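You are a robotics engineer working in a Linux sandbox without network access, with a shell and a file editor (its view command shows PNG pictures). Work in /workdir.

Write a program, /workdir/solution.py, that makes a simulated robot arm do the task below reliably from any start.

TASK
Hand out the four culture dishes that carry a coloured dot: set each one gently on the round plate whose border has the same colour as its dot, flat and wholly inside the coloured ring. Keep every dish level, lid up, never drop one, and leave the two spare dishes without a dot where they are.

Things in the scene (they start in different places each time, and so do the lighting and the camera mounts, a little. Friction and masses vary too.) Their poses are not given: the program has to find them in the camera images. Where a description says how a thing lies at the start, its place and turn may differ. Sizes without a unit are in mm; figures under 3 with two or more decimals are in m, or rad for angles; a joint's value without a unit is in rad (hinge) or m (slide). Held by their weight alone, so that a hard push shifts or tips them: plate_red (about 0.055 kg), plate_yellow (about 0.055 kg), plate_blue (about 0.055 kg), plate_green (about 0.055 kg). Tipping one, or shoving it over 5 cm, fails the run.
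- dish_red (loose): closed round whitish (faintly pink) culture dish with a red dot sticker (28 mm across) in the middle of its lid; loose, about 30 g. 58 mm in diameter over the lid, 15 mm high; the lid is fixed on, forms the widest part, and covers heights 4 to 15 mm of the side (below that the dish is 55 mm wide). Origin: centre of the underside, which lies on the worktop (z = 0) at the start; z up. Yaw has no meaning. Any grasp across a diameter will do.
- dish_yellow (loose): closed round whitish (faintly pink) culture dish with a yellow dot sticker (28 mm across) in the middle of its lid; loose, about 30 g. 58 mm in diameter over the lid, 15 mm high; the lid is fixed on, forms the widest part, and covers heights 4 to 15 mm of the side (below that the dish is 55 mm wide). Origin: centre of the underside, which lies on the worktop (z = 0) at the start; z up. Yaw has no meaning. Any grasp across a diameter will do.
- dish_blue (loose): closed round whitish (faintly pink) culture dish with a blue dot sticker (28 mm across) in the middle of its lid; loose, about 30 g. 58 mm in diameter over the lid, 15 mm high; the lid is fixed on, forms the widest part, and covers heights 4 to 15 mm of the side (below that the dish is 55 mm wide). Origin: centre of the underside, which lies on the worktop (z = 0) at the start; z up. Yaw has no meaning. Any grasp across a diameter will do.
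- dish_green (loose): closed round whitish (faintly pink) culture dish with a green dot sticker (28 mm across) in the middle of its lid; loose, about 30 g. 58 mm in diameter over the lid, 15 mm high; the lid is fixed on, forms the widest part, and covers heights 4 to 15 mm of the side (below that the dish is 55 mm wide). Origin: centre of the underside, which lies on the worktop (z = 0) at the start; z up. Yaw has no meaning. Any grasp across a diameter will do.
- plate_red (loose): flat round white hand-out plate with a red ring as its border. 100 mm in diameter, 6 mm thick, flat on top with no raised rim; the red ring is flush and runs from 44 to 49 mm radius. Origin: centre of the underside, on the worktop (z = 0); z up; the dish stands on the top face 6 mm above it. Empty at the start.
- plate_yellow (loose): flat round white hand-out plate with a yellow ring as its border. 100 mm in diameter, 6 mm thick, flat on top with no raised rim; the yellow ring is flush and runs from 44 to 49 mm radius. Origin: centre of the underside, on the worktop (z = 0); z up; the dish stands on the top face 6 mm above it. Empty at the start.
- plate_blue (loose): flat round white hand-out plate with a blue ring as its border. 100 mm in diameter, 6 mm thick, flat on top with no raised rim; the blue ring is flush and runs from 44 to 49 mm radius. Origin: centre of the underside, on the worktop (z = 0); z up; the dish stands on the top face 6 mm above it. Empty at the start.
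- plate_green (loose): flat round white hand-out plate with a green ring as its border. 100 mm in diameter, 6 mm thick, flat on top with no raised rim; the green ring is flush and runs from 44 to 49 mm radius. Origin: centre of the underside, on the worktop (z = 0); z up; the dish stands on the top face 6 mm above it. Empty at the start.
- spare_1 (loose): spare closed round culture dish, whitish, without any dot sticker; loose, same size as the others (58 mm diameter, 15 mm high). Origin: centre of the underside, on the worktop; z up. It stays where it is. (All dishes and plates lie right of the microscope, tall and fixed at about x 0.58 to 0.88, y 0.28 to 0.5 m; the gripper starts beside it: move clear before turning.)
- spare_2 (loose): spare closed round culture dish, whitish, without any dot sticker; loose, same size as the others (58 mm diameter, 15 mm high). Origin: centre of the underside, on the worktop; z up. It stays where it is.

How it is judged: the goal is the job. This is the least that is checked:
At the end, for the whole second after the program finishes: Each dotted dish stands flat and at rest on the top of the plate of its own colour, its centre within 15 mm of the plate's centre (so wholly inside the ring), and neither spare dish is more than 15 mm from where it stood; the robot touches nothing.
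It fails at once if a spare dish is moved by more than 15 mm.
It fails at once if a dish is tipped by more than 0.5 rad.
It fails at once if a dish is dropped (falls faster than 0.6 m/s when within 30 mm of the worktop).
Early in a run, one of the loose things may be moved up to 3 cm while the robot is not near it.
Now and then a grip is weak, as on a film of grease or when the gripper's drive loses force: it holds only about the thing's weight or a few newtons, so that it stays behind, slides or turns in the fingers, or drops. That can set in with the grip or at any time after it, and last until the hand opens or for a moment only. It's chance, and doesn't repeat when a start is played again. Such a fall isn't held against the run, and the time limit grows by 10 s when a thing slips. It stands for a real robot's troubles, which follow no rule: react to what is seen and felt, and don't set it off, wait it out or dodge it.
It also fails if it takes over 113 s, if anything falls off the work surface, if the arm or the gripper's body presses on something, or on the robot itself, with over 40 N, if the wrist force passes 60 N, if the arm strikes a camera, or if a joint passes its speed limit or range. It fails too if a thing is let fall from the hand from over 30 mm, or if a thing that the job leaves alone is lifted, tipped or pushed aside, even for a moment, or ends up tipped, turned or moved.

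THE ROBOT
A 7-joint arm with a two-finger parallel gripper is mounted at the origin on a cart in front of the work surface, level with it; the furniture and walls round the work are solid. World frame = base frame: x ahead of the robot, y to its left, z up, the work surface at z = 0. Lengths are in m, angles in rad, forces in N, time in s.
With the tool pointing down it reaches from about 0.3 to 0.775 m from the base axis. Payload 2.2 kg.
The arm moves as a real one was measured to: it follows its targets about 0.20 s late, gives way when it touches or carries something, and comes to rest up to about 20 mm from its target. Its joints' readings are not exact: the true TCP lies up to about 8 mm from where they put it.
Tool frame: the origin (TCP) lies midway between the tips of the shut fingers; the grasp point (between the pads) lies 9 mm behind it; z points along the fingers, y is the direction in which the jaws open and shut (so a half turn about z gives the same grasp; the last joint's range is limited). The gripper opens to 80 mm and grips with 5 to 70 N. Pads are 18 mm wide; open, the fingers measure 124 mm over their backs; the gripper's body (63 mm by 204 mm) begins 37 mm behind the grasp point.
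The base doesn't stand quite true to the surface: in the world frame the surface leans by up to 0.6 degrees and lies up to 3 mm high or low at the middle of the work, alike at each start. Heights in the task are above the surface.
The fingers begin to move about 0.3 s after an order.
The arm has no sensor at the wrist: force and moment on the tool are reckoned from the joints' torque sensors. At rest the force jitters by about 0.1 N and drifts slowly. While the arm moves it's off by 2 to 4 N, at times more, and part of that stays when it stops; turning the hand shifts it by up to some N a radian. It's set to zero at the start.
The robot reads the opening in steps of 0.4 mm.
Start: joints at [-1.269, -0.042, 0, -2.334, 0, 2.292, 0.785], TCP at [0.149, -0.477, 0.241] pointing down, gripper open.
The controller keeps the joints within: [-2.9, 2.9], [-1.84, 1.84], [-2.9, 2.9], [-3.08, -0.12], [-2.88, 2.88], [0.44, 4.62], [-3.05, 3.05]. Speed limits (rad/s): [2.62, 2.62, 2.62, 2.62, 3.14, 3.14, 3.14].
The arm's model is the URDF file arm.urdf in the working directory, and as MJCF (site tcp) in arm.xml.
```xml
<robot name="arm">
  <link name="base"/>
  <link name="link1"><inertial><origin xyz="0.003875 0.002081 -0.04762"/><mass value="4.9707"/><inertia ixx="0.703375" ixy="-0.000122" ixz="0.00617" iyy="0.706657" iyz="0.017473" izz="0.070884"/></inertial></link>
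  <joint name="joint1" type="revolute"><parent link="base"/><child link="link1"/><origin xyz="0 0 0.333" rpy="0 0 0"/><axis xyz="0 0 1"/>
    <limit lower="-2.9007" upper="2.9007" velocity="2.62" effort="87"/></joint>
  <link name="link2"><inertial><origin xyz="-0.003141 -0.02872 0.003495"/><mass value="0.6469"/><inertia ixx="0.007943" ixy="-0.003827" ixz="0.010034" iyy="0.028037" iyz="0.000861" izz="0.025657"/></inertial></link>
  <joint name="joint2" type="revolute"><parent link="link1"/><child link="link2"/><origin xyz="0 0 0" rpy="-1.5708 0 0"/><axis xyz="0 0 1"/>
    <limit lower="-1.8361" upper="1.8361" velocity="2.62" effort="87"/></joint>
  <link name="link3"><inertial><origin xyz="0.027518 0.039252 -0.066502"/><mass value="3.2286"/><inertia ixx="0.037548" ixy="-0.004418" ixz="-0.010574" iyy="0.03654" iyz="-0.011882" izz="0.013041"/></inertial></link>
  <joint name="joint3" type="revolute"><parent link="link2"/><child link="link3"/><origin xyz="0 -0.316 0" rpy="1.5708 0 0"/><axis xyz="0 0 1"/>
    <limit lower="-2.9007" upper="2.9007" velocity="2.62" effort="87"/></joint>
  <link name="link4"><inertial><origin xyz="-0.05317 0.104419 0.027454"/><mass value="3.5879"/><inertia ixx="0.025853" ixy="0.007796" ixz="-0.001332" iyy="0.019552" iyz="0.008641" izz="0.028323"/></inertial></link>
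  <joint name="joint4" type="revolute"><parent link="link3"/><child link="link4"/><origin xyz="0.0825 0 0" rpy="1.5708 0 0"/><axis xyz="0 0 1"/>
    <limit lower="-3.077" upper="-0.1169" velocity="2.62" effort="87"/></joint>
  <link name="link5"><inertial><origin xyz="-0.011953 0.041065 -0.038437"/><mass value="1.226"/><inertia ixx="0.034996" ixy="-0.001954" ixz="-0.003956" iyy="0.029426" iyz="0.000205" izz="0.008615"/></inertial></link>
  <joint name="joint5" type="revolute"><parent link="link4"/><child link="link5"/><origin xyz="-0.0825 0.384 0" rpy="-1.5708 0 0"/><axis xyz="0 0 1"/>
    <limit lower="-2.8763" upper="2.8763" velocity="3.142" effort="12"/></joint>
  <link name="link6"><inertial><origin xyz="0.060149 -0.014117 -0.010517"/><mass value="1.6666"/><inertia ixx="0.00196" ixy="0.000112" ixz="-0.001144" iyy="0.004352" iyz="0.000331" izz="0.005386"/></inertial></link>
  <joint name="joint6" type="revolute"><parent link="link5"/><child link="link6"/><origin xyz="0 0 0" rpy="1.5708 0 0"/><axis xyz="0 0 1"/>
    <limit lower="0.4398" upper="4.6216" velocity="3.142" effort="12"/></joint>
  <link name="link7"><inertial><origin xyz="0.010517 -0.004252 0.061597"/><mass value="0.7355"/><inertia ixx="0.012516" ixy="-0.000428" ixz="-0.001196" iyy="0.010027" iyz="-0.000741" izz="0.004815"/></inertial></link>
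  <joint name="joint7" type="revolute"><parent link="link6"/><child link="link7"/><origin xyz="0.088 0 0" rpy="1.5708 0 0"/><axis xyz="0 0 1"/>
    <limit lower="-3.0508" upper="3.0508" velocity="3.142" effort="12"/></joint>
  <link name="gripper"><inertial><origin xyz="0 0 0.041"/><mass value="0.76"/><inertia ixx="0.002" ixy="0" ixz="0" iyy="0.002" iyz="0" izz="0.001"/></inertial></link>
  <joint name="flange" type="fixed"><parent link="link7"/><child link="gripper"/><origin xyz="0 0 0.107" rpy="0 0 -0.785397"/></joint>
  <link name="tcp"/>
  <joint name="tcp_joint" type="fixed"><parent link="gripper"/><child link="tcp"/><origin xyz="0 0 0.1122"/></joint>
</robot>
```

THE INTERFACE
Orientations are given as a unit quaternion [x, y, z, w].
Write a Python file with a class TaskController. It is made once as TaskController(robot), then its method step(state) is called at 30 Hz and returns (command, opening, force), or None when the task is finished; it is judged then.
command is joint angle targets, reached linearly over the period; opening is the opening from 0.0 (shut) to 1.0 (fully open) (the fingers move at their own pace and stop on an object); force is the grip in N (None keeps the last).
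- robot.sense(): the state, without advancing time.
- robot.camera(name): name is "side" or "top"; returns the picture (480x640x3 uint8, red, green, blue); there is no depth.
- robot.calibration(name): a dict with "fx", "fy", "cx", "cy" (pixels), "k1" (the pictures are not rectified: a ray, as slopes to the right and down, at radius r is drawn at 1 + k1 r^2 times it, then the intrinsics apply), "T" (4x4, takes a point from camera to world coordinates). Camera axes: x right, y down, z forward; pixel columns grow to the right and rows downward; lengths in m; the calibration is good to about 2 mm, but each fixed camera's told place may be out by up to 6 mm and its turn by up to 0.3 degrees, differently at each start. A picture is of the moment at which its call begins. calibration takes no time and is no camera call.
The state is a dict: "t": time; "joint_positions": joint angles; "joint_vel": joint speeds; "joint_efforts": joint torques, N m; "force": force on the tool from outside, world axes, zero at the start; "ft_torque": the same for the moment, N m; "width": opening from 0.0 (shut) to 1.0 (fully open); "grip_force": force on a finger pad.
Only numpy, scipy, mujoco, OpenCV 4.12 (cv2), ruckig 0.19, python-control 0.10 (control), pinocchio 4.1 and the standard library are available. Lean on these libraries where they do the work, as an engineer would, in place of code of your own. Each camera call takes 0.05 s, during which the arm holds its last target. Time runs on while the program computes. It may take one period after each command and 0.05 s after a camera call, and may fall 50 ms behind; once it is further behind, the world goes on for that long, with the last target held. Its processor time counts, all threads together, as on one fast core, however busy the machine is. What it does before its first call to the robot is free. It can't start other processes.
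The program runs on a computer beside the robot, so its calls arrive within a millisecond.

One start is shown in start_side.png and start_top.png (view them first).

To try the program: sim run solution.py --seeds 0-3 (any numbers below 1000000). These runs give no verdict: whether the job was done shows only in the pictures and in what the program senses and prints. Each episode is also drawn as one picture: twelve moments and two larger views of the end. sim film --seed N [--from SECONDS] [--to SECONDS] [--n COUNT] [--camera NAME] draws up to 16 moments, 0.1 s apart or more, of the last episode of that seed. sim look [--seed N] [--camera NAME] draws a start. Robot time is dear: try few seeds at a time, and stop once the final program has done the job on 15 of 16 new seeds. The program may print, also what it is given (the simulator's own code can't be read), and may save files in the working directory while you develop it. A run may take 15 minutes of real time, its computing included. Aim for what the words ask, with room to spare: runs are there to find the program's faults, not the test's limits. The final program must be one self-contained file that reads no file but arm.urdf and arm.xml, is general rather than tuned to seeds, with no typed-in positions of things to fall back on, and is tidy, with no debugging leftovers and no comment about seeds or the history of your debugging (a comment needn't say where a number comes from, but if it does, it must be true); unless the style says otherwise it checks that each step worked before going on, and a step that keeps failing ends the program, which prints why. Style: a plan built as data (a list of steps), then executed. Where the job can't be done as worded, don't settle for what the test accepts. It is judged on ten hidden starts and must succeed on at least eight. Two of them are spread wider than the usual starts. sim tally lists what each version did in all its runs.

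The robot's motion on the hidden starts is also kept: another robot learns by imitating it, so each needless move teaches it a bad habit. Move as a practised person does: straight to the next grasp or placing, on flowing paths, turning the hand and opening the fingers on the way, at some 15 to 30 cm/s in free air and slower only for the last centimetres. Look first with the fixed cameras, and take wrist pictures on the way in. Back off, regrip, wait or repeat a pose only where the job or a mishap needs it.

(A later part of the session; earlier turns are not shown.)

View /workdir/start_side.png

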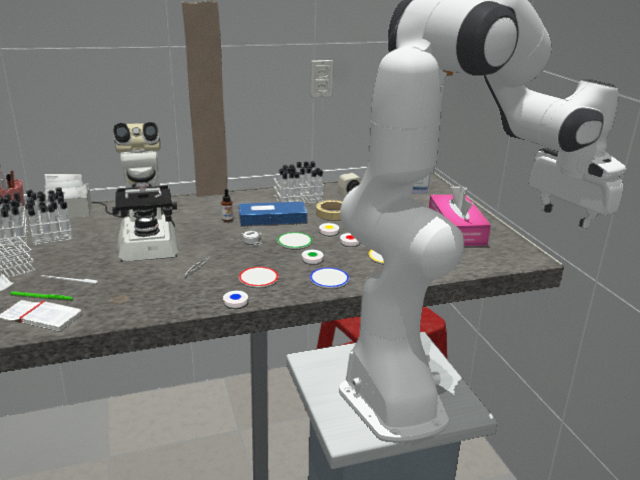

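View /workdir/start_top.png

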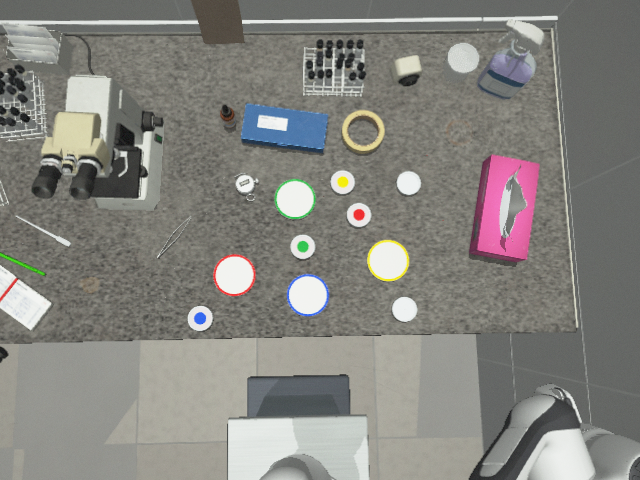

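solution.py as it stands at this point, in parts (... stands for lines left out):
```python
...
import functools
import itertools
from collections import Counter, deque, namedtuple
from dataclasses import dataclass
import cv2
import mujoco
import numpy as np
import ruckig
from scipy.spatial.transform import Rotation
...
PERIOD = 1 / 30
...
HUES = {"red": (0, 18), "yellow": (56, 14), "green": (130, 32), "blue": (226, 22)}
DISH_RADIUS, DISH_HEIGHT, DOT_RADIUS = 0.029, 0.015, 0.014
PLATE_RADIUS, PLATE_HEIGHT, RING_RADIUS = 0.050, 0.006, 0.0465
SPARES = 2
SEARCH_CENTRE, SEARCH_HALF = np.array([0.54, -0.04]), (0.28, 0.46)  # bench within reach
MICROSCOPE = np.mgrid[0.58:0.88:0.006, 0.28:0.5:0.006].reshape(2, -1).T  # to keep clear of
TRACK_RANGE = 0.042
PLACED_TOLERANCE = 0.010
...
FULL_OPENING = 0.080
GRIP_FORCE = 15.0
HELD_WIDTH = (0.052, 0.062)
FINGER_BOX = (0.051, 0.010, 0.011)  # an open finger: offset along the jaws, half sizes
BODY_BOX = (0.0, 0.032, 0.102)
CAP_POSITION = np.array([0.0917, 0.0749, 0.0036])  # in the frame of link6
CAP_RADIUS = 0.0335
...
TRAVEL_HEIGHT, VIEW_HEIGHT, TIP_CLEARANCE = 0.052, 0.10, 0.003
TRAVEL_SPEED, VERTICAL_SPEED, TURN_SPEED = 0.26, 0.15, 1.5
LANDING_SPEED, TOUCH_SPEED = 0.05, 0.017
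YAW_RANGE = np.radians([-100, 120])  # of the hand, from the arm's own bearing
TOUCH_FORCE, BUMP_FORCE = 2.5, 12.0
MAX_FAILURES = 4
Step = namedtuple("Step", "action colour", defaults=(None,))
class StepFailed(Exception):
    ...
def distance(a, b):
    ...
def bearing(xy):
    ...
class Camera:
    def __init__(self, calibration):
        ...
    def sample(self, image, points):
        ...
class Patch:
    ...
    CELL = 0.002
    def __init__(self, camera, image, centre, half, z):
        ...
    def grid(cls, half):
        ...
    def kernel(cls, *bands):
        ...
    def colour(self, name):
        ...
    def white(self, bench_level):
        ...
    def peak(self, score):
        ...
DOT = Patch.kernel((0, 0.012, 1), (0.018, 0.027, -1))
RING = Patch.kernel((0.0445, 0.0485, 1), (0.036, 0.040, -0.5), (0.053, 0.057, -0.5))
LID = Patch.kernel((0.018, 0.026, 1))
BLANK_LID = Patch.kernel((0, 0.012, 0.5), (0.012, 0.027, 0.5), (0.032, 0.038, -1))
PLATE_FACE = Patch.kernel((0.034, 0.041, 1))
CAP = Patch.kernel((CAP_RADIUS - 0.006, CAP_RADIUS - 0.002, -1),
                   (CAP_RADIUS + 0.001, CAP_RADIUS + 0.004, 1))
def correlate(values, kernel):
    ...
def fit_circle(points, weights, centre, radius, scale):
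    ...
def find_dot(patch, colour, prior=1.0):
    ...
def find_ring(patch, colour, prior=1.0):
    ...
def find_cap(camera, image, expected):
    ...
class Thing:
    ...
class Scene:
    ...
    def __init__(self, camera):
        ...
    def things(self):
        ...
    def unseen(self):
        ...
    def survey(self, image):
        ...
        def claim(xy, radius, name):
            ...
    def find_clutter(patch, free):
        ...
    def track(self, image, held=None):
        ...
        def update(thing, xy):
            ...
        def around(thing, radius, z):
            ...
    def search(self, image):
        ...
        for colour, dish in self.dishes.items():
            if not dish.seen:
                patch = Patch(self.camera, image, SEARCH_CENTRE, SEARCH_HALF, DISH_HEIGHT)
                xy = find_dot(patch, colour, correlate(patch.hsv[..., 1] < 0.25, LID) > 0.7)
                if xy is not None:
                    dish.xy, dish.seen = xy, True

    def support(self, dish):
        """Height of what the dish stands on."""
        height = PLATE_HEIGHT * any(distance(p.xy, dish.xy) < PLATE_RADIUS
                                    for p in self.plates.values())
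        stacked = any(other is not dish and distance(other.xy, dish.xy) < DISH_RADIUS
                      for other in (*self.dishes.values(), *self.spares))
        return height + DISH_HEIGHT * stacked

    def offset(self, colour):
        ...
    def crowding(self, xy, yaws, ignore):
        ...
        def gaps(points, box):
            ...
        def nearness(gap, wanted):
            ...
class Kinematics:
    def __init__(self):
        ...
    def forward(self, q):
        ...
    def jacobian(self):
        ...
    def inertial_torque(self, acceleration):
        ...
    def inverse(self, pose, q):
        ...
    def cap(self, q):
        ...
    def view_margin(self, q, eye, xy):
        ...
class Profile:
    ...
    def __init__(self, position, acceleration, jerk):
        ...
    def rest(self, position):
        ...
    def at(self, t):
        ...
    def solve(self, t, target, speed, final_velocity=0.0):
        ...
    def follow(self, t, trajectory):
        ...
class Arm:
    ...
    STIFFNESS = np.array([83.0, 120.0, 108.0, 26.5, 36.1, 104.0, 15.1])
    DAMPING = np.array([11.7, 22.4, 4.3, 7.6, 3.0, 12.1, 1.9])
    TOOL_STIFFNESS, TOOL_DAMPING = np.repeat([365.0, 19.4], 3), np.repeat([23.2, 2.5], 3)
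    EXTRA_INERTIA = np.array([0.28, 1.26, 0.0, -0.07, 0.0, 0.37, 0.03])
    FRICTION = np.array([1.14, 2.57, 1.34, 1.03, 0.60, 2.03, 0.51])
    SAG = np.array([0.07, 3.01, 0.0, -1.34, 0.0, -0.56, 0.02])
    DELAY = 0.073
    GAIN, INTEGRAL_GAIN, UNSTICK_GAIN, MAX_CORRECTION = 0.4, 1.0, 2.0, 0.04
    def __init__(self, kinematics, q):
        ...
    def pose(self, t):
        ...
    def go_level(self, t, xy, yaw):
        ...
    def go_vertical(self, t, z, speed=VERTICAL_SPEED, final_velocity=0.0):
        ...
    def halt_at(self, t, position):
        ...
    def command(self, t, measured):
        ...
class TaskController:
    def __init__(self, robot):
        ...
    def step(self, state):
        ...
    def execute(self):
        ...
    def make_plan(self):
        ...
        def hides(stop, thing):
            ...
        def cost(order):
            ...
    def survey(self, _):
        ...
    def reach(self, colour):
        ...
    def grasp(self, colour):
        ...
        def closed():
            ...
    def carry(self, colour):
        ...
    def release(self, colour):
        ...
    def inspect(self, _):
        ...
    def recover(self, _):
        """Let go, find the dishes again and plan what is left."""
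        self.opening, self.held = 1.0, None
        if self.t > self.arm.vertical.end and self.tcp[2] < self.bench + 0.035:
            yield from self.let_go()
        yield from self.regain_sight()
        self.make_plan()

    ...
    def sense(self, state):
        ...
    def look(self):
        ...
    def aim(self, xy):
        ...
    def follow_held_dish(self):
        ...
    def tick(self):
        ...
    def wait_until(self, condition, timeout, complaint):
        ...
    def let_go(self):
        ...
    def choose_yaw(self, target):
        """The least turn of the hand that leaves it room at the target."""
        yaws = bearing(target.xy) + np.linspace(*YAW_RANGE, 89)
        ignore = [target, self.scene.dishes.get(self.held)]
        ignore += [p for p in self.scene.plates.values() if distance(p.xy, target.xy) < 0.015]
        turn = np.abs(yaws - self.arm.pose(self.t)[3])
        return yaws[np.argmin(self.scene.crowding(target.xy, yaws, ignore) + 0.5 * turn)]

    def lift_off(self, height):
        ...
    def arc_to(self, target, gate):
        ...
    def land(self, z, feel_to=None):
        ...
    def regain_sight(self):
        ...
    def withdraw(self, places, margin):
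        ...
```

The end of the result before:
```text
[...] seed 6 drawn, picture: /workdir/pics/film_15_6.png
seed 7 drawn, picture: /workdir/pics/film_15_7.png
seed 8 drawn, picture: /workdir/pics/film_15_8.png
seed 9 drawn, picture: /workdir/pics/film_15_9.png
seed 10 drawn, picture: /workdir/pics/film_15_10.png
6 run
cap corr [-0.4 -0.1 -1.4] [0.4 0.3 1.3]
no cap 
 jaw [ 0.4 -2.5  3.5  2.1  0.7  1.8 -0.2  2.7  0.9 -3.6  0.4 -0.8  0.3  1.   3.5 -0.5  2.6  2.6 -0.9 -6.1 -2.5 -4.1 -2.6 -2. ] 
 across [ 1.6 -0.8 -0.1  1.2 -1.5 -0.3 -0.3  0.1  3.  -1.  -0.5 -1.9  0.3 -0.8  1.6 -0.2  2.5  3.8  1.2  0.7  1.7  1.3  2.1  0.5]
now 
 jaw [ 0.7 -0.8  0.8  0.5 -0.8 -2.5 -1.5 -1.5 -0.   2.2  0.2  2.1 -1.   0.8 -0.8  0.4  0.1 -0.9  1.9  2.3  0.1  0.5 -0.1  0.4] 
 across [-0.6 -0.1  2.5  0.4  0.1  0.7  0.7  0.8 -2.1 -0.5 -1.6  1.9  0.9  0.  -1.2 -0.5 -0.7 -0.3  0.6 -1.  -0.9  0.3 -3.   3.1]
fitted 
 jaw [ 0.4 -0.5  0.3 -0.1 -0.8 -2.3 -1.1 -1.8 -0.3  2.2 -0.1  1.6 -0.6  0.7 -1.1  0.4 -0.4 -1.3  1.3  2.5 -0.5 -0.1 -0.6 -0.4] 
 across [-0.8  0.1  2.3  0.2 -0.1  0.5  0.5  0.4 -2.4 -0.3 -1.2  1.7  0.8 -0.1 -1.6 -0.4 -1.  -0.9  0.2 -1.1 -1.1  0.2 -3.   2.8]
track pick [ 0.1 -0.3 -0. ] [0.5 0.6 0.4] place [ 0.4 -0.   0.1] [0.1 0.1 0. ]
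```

```bash
cd /workdir; python - <<'E'
import pickle,glob,numpy as np,cv2,solution as S
fs=sorted(glob.glob('data/run_*'))[-6:]; K=S.Kinematics()
img=np.full((1200,1800,3),255,np.uint8)
for k,f in enumerate(fs):
    L=pickle.load(open(f,'rb'))['log']
    w=[l[4] for l in L if l[3][0]=='carry' and l[0]['grip_force']<10]
    if w: print(k-6,[(round(l[4],2),round(l[0]['grip_force'],1),round(l[0]['width']*80,1)) for l in L if w[0]-.2<l[4]<w[-1]+.3])
    T=[];Z=[];V=[]
    for l in L:
        P,_=K.forward(l[0]['joint_positions']); T.append(l[0]['t']);Z.append(P[2]);V.append(np.linalg.norm(K.jacobian()[:3]@l[0]['joint_vel']))
    for y,s,c in((Z,1500,(255,0,0)),(V,550,(0,0,255)),([l[0]['width'] for l in L],100,(0,160,0))):
        cv2.polylines(img,[np.c_[np.array(T)*68,200*k+195-np.minimum(np.array(y)*s,195)].astype(np.int32)],False,c)
    print(max(V), np.abs([l[0]['joint_positions'][6] for l in L]).max())
cv2.imwrite('m.png',img)
E
```

View /workdir/m.png

View /workdir/pics/film_15_9.png

```text
0.3062744627395366 1.7398194950817871
0.30160313740683714 2.205316477402955
0.3052494346546411 2.3505278298072487
0.3025376632938542 1.483648895277556
0.3013153208205892 2.3039322448632973
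-1 [(3.92, 15.0, 57.5), (3.95, 15.0, 57.5), (3.98, 15.0, 57.5), (4.02, 15.0, 57.5), (4.05, 15.0, 57.5), (4.08, 15.0, 57.5), (4.12, 4.7, 57.8), (4.15, 2.4, 57.8), (4.18, 2.0, 57.8), (4.22, 1.9, 57.8), (4.25, 15.0, 57.5), (4.28, 15.0, 57.5), (4.32, 15.0, 57.1), (4.35, 15.0, 57.1), (4.38, 15.0, 57.1), (4.42, 15.0, 57.1), (4.45, 15.0, 57.1), (4.48, 15.0, 57.1)]
0.30434924657421913 2.543589497733245
```

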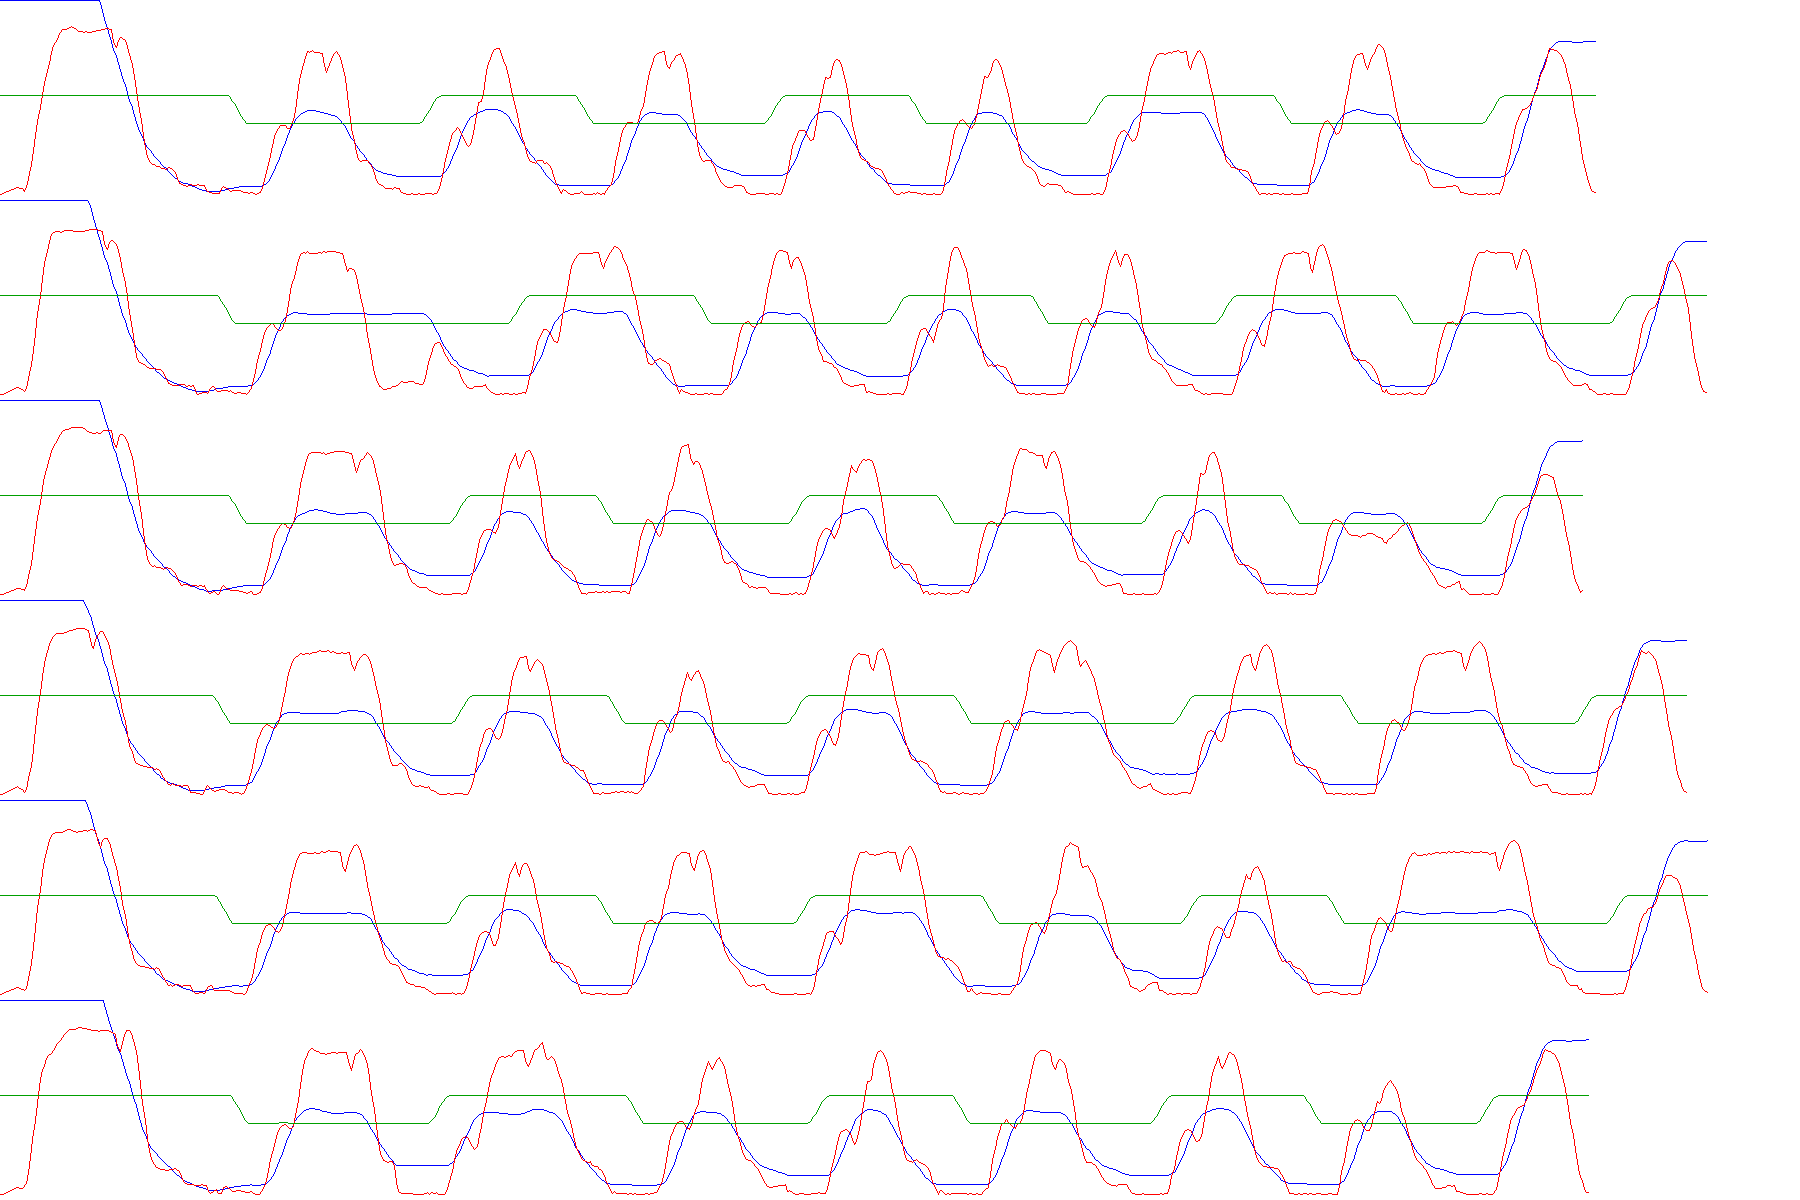

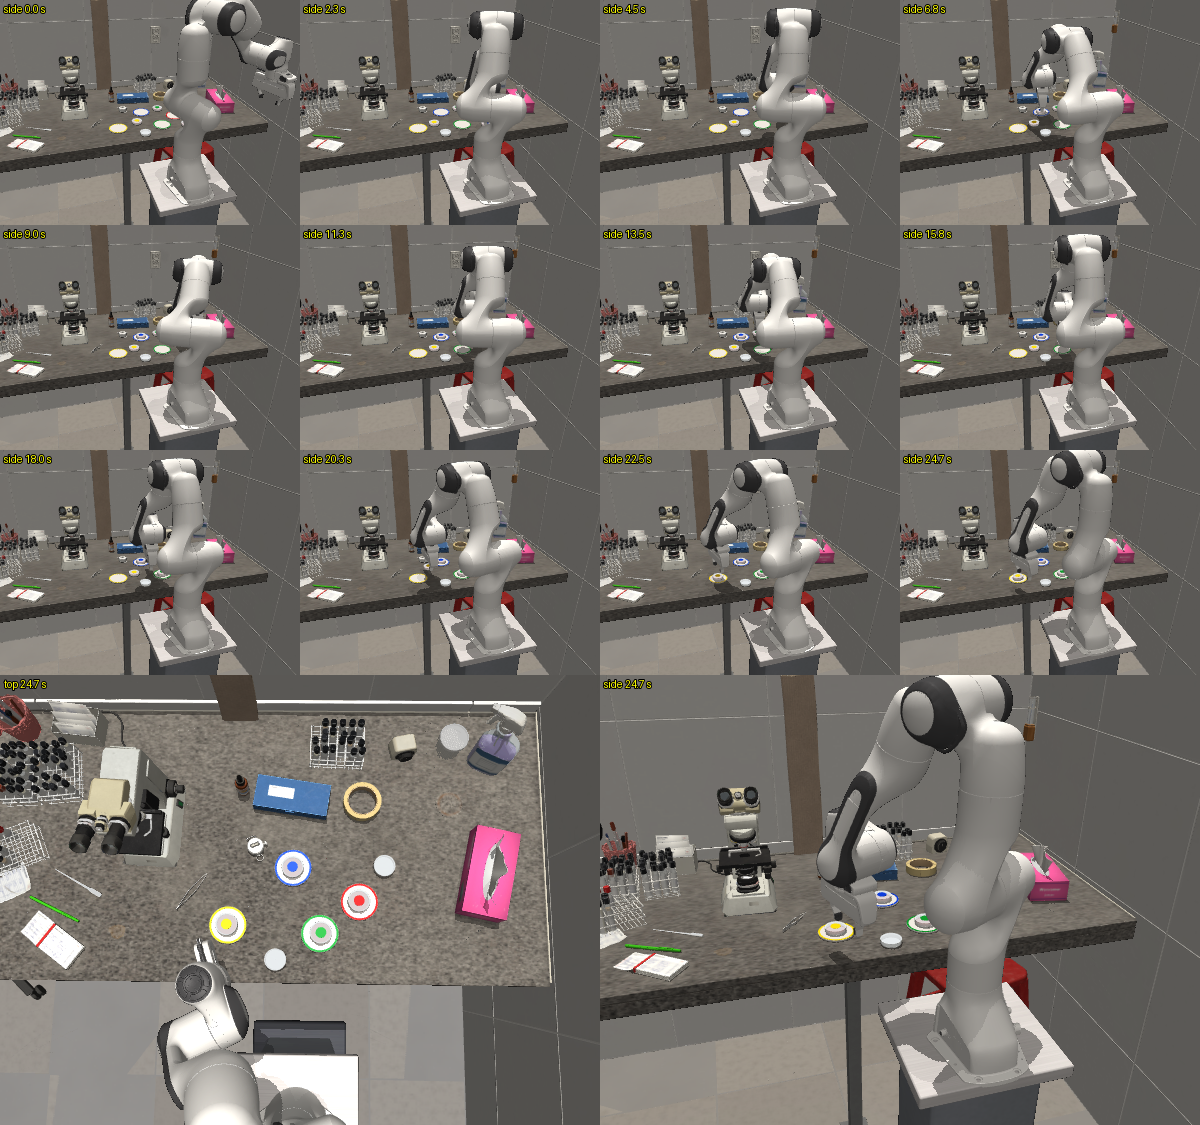

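```bash
cd /workdir; python - <<'E'
s=open('solution.py').read()
s=s.replace('''        if self.t > self.arm.vertical.end and self.tcp[2] < self.bench + 0.035:
            yield from self.let_go()
''','''        at_rest = abs(self.arm.vertical.at(self.t)[1][0]) < 0.001
        if at_rest and self.tcp[2] < self.bench + 0.035:
            yield from self.let_go()
''')
s=s.replace('''        ignore += [p for p in self.scene.plates.values() if distance(p.xy, target.xy) < 0.015]
''','''        if self.scene.support(target) > 0:  # the fingertips stay above the plates
            ignore += self.scene.plates.values()
''')
s=s.replace('''    def support(self, dish):
        """Height of what the dish stands on."""''','''    def support(self, dish):
        """Height of what a dish stands on."""''')
s=s.replace("if self.scene.support(target) > 0:  #","if self.held or self.scene.support(target) > 0:  #")
open('solution.py','w').write(s)
E
python - <<'E'
import pickle,glob,numpy as np,solution as S
for f in sorted(glob.glob('data/run_*')):
    D=pickle.load(open(f,'rb')); L=D['log']; o=[]
    for a,b in zip(L,L[1:]):
        if a[3]!=b[3] and b[3][0] in('grasp','release'):
            X=[x for t,_,x in D['looks'] if t<b[4]][-1]; i=list(S.HUES).index(b[3][1]); xy=X[i if b[3][0]=='grasp' else i+4]; y=b[2][3]; g=[]
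            for j,p in enumerate(X):
                if j==i or (b[3][0]=='release' and 4<=j<8): continue
                d=p-xy; A=abs(d@[np.cos(y),np.sin(y)])-.01; B=abs(abs(d@[np.sin(y),-np.cos(y)])-.051)-.011; g.append(np.hypot(max(A,0),max(B,0))-(.05 if 4<=j<8 else .029))
            o.append(f"{y:.1f}/{min(g)*1e3:.0f}")
    print(*o)
E
cat > inject.txt <<'E'

_TL=TaskController
class TaskController(_TL):
    def __init__(s,r):
        super().__init__(r); s.n=Counter(); s.prev=None; s.t0=0; s.sh=False
    def look(s):
        r=super().look()
        if MODE==2 and s.cur[0] in('reach','carry') and s.arm.level.end-s.t<.9 and (s.cur[0],s.n[s.cur[0]]) in(('reach',2),('carry',2),('reach',4)) and not s.sh:
            s.sh=True; y=s.arm.level.at(s.arm.level.end)[0][2]; th=(s.scene.dishes if s.cur[0]=='reach' else s.scene.plates)[s.cur[1]]
            d=np.array([np.sin(y),-np.cos(y)]) if s.n['reach']!=4 else np.array([np.cos(y),np.sin(y)])
            th.xy=th.xy+.026*d; print(f'{s.t:.1f} INJECT shift',s.cur)
        return r
    def step(s,st):
        o=super().step(st)
        if o is None: return o
        if s.cur!=s.prev: s.prev=s.cur; s.n[s.cur[0]]+=1; s.t0=s.t; s.sh=False
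        op=o[1]
        if MODE==1:
            k=s.n['carry']; dt=s.t-s.t0
            if s.cur[0]=='grasp' and s.n['grasp']==1 and s.width<.066: op=.76
            if s.cur[0]=='carry' and k==1 and dt<.15: op=.76
            if s.cur[0]=='carry' and k==3 and .65<dt<.85: op=.8
            if s.cur[0]=='carry' and k==5 and -.15<s.t-s.arm.level.end+.35<.05: op=.8
        return o[0],op,o[2]
E
(cat solution.py logger.txt; echo MODE=1; cat inject.txt) > dev1.py; (cat solution.py logger.txt; echo MODE=2; cat inject.txt) > dev2.py; sim run dev1.py --seeds 11-12; sim run dev2.py --seeds 13
```

```text
-1.2/28 -1.2/66 -0.9/29 -1.1/42 -1.1/88 -1.1/43 -0.7/27 -0.7/185
-1.3/43 -1.3/51 -0.8/25 -0.8/70 -0.7/83 -0.7/28 -0.3/31 -0.3/73
-1.0/29 -1.1/102 -1.3/62 -1.3/190 -1.3/47 -1.3/26 -1.9/29 -1.8/48
-1.3/41 -1.2/154 -1.2/59 -1.2/65 -1.2/124 -1.2/71 -0.9/32 -0.9/37
-1.3/72 -1.3/80 -1.3/59 -1.3/51 -1.3/31 -1.3/45 0.4/29 0.4/45
-1.3/63 -1.3/79 -0.3/39 -0.3/52 -0.4/42 -0.4/184 -0.3/46 -0.3/82
-1.3/49 -0.2/46 -0.2/74 -0.2/55 -0.3/28 -0.2/49 -0.2/114 -0.2/53
-0.9/27 -0.9/64 -0.9/39 -1.0/59 -1.0/39 -1.0/28 -1.5/28 -0.3/29
-0.8/69 -0.5/27 -0.4/27 -0.4/54 -0.6/28 -0.6/96 -0.1/29 0.4/50
-1.3/54 -1.3/51 -1.3/30 -1.3/92 -0.3/87 -0.3/71 -0.3/42 -0.3/79
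-2.1/28 -1.7/59 -1.7/37 -1.7/34 -1.8/34 -1.7/59 -1.6/31 -1.4/83
seed 11: ran (47.64 s, 0.21 s of it while the program computed)
  peaks (forces smoothed over 0.04 s; joint_speed as a share of its limit): {'wrist_N': 9.1, 'joint_speed': 0.49}
  printed:
    2.8 moved dred [  5.8 -20.8]
    5.5 s: carry failed: the yellow dish slipped out of the fingers
    7.1 moved dyellow [-14.9 -10.1]
    9.4 s: carry failed: the yellow dish slipped out of the fingers
    10.6 moved dyellow [-15.8  -3.1]
    13.9 s: carry failed: the yellow dish slipped out of the fingers
    27.6 moved dgreen [ -9.4 -30.2]
    27.6 no cap
    28.7 moved dred [-9.4 -0.5]
    30.5 no cap
    34.3 moved dblue [-7.8 -1.1]
    38.6 moved dyellow [-11.1  -0.1]
    38.6 s: inspect failed: the green dish is off the middle of its plate
    46.3 moved dgreen [-9.7  3. ]
    46.3 s: done; dishes seen off their plates' centres by red 1.9 mm, yellow 1.9 mm, green 1.2 mm, blue 3.6 mm
    bench 5.2 weak [(4.96, 0.0), (5.09, 0.0), (5.22, 0.0), (5.36, 0.0), (9.18, 3.7), (9.31, 3.3), (13.53, 0.0), (13.66, 0.0), (13.79, 0.0), (25.02, 0.0), (25.16, 0.0), (25.29, 0.0)]
seed 12: ran (36.97 s, 0.2 s of it while the program computed)
  peaks (forces smoothed over 0.04 s; joint_speed as a share of its limit): {'wrist_N': 16.44, 'joint_speed': 0.4}
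  printed:
    3.2 moved pyellow [20.3  8.7]
    4.4 s: carry failed: the green dish slipped out of the fingers
    6.8 moved dgreen [-11.3   2.5]
    16.1 s: carry failed: the blue dish slipped out of the fingers
    17.7 moved dblue [-14.5  -8.2]
    24.7 moved dgreen [-3.3  7.6]
    26.4 s: carry failed: the blue dish slipped out of the fingers
    28.1 moved dblue [-5.8  5.9]
    35.6 s: done; dishes seen off their plates' centres by red 2.7 mm, yellow 2.4 mm, green 0.8 mm, blue 1.6 mm
    bench 2.3 weak [(3.9, 0.0), (4.03, 0.0), (4.17, 0.0), (4.3, 0.0), (15.73, 0.0), (15.87, 0.0), (16.0, 0.0), (26.1, 0.0), (26.23, 0.0)]
seed 11 drawn, picture: /workdir/pics/film_17_11.png
seed 12 drawn, picture: /workdir/pics/film_17_12.png
2 run
seed 13: ran (48.61 s, 0.17 s of it while the program computed)
  peaks (forces smoothed over 0.04 s; joint_speed as a share of its limit): {'wrist_N': 9.39, 'joint_speed': 0.57}
  printed:
    3.0 moved pgreen [ 14.4 -20.3]
    5.4 s: carry failed: the yellow dish slipped out of the fingers
    7.0 INJECT shift ('reach', 'yellow')
    8.2 s: reach failed: the fingers came down on something at the yellow dish
    9.7 moved dyellow [25.9 16.1]
    14.1 INJECT shift ('carry', 'yellow')
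    16.6 INJECT shift ('reach', 'red')
    18.6 s: grasp failed: the fingers missed the red dish
    20.9 moved dred [ 8.3 25.1]
    20.9 moved pyellow [22.1 15.2]
    29.6 s: carry failed: the blue dish slipped out of the fingers
    47.2 s: done; dishes seen off their plates' centres by red 2.2 mm, yellow 0.5 mm, green 1.2 mm, blue 4.2 mm
    bench 5.8 weak [(5.13, 6.3), (5.27, 1.6), (29.33, 6.3), (29.47, 0.9)]
seed 13 drawn, picture: /workdir/pics/film_18_13.png
1 run
```

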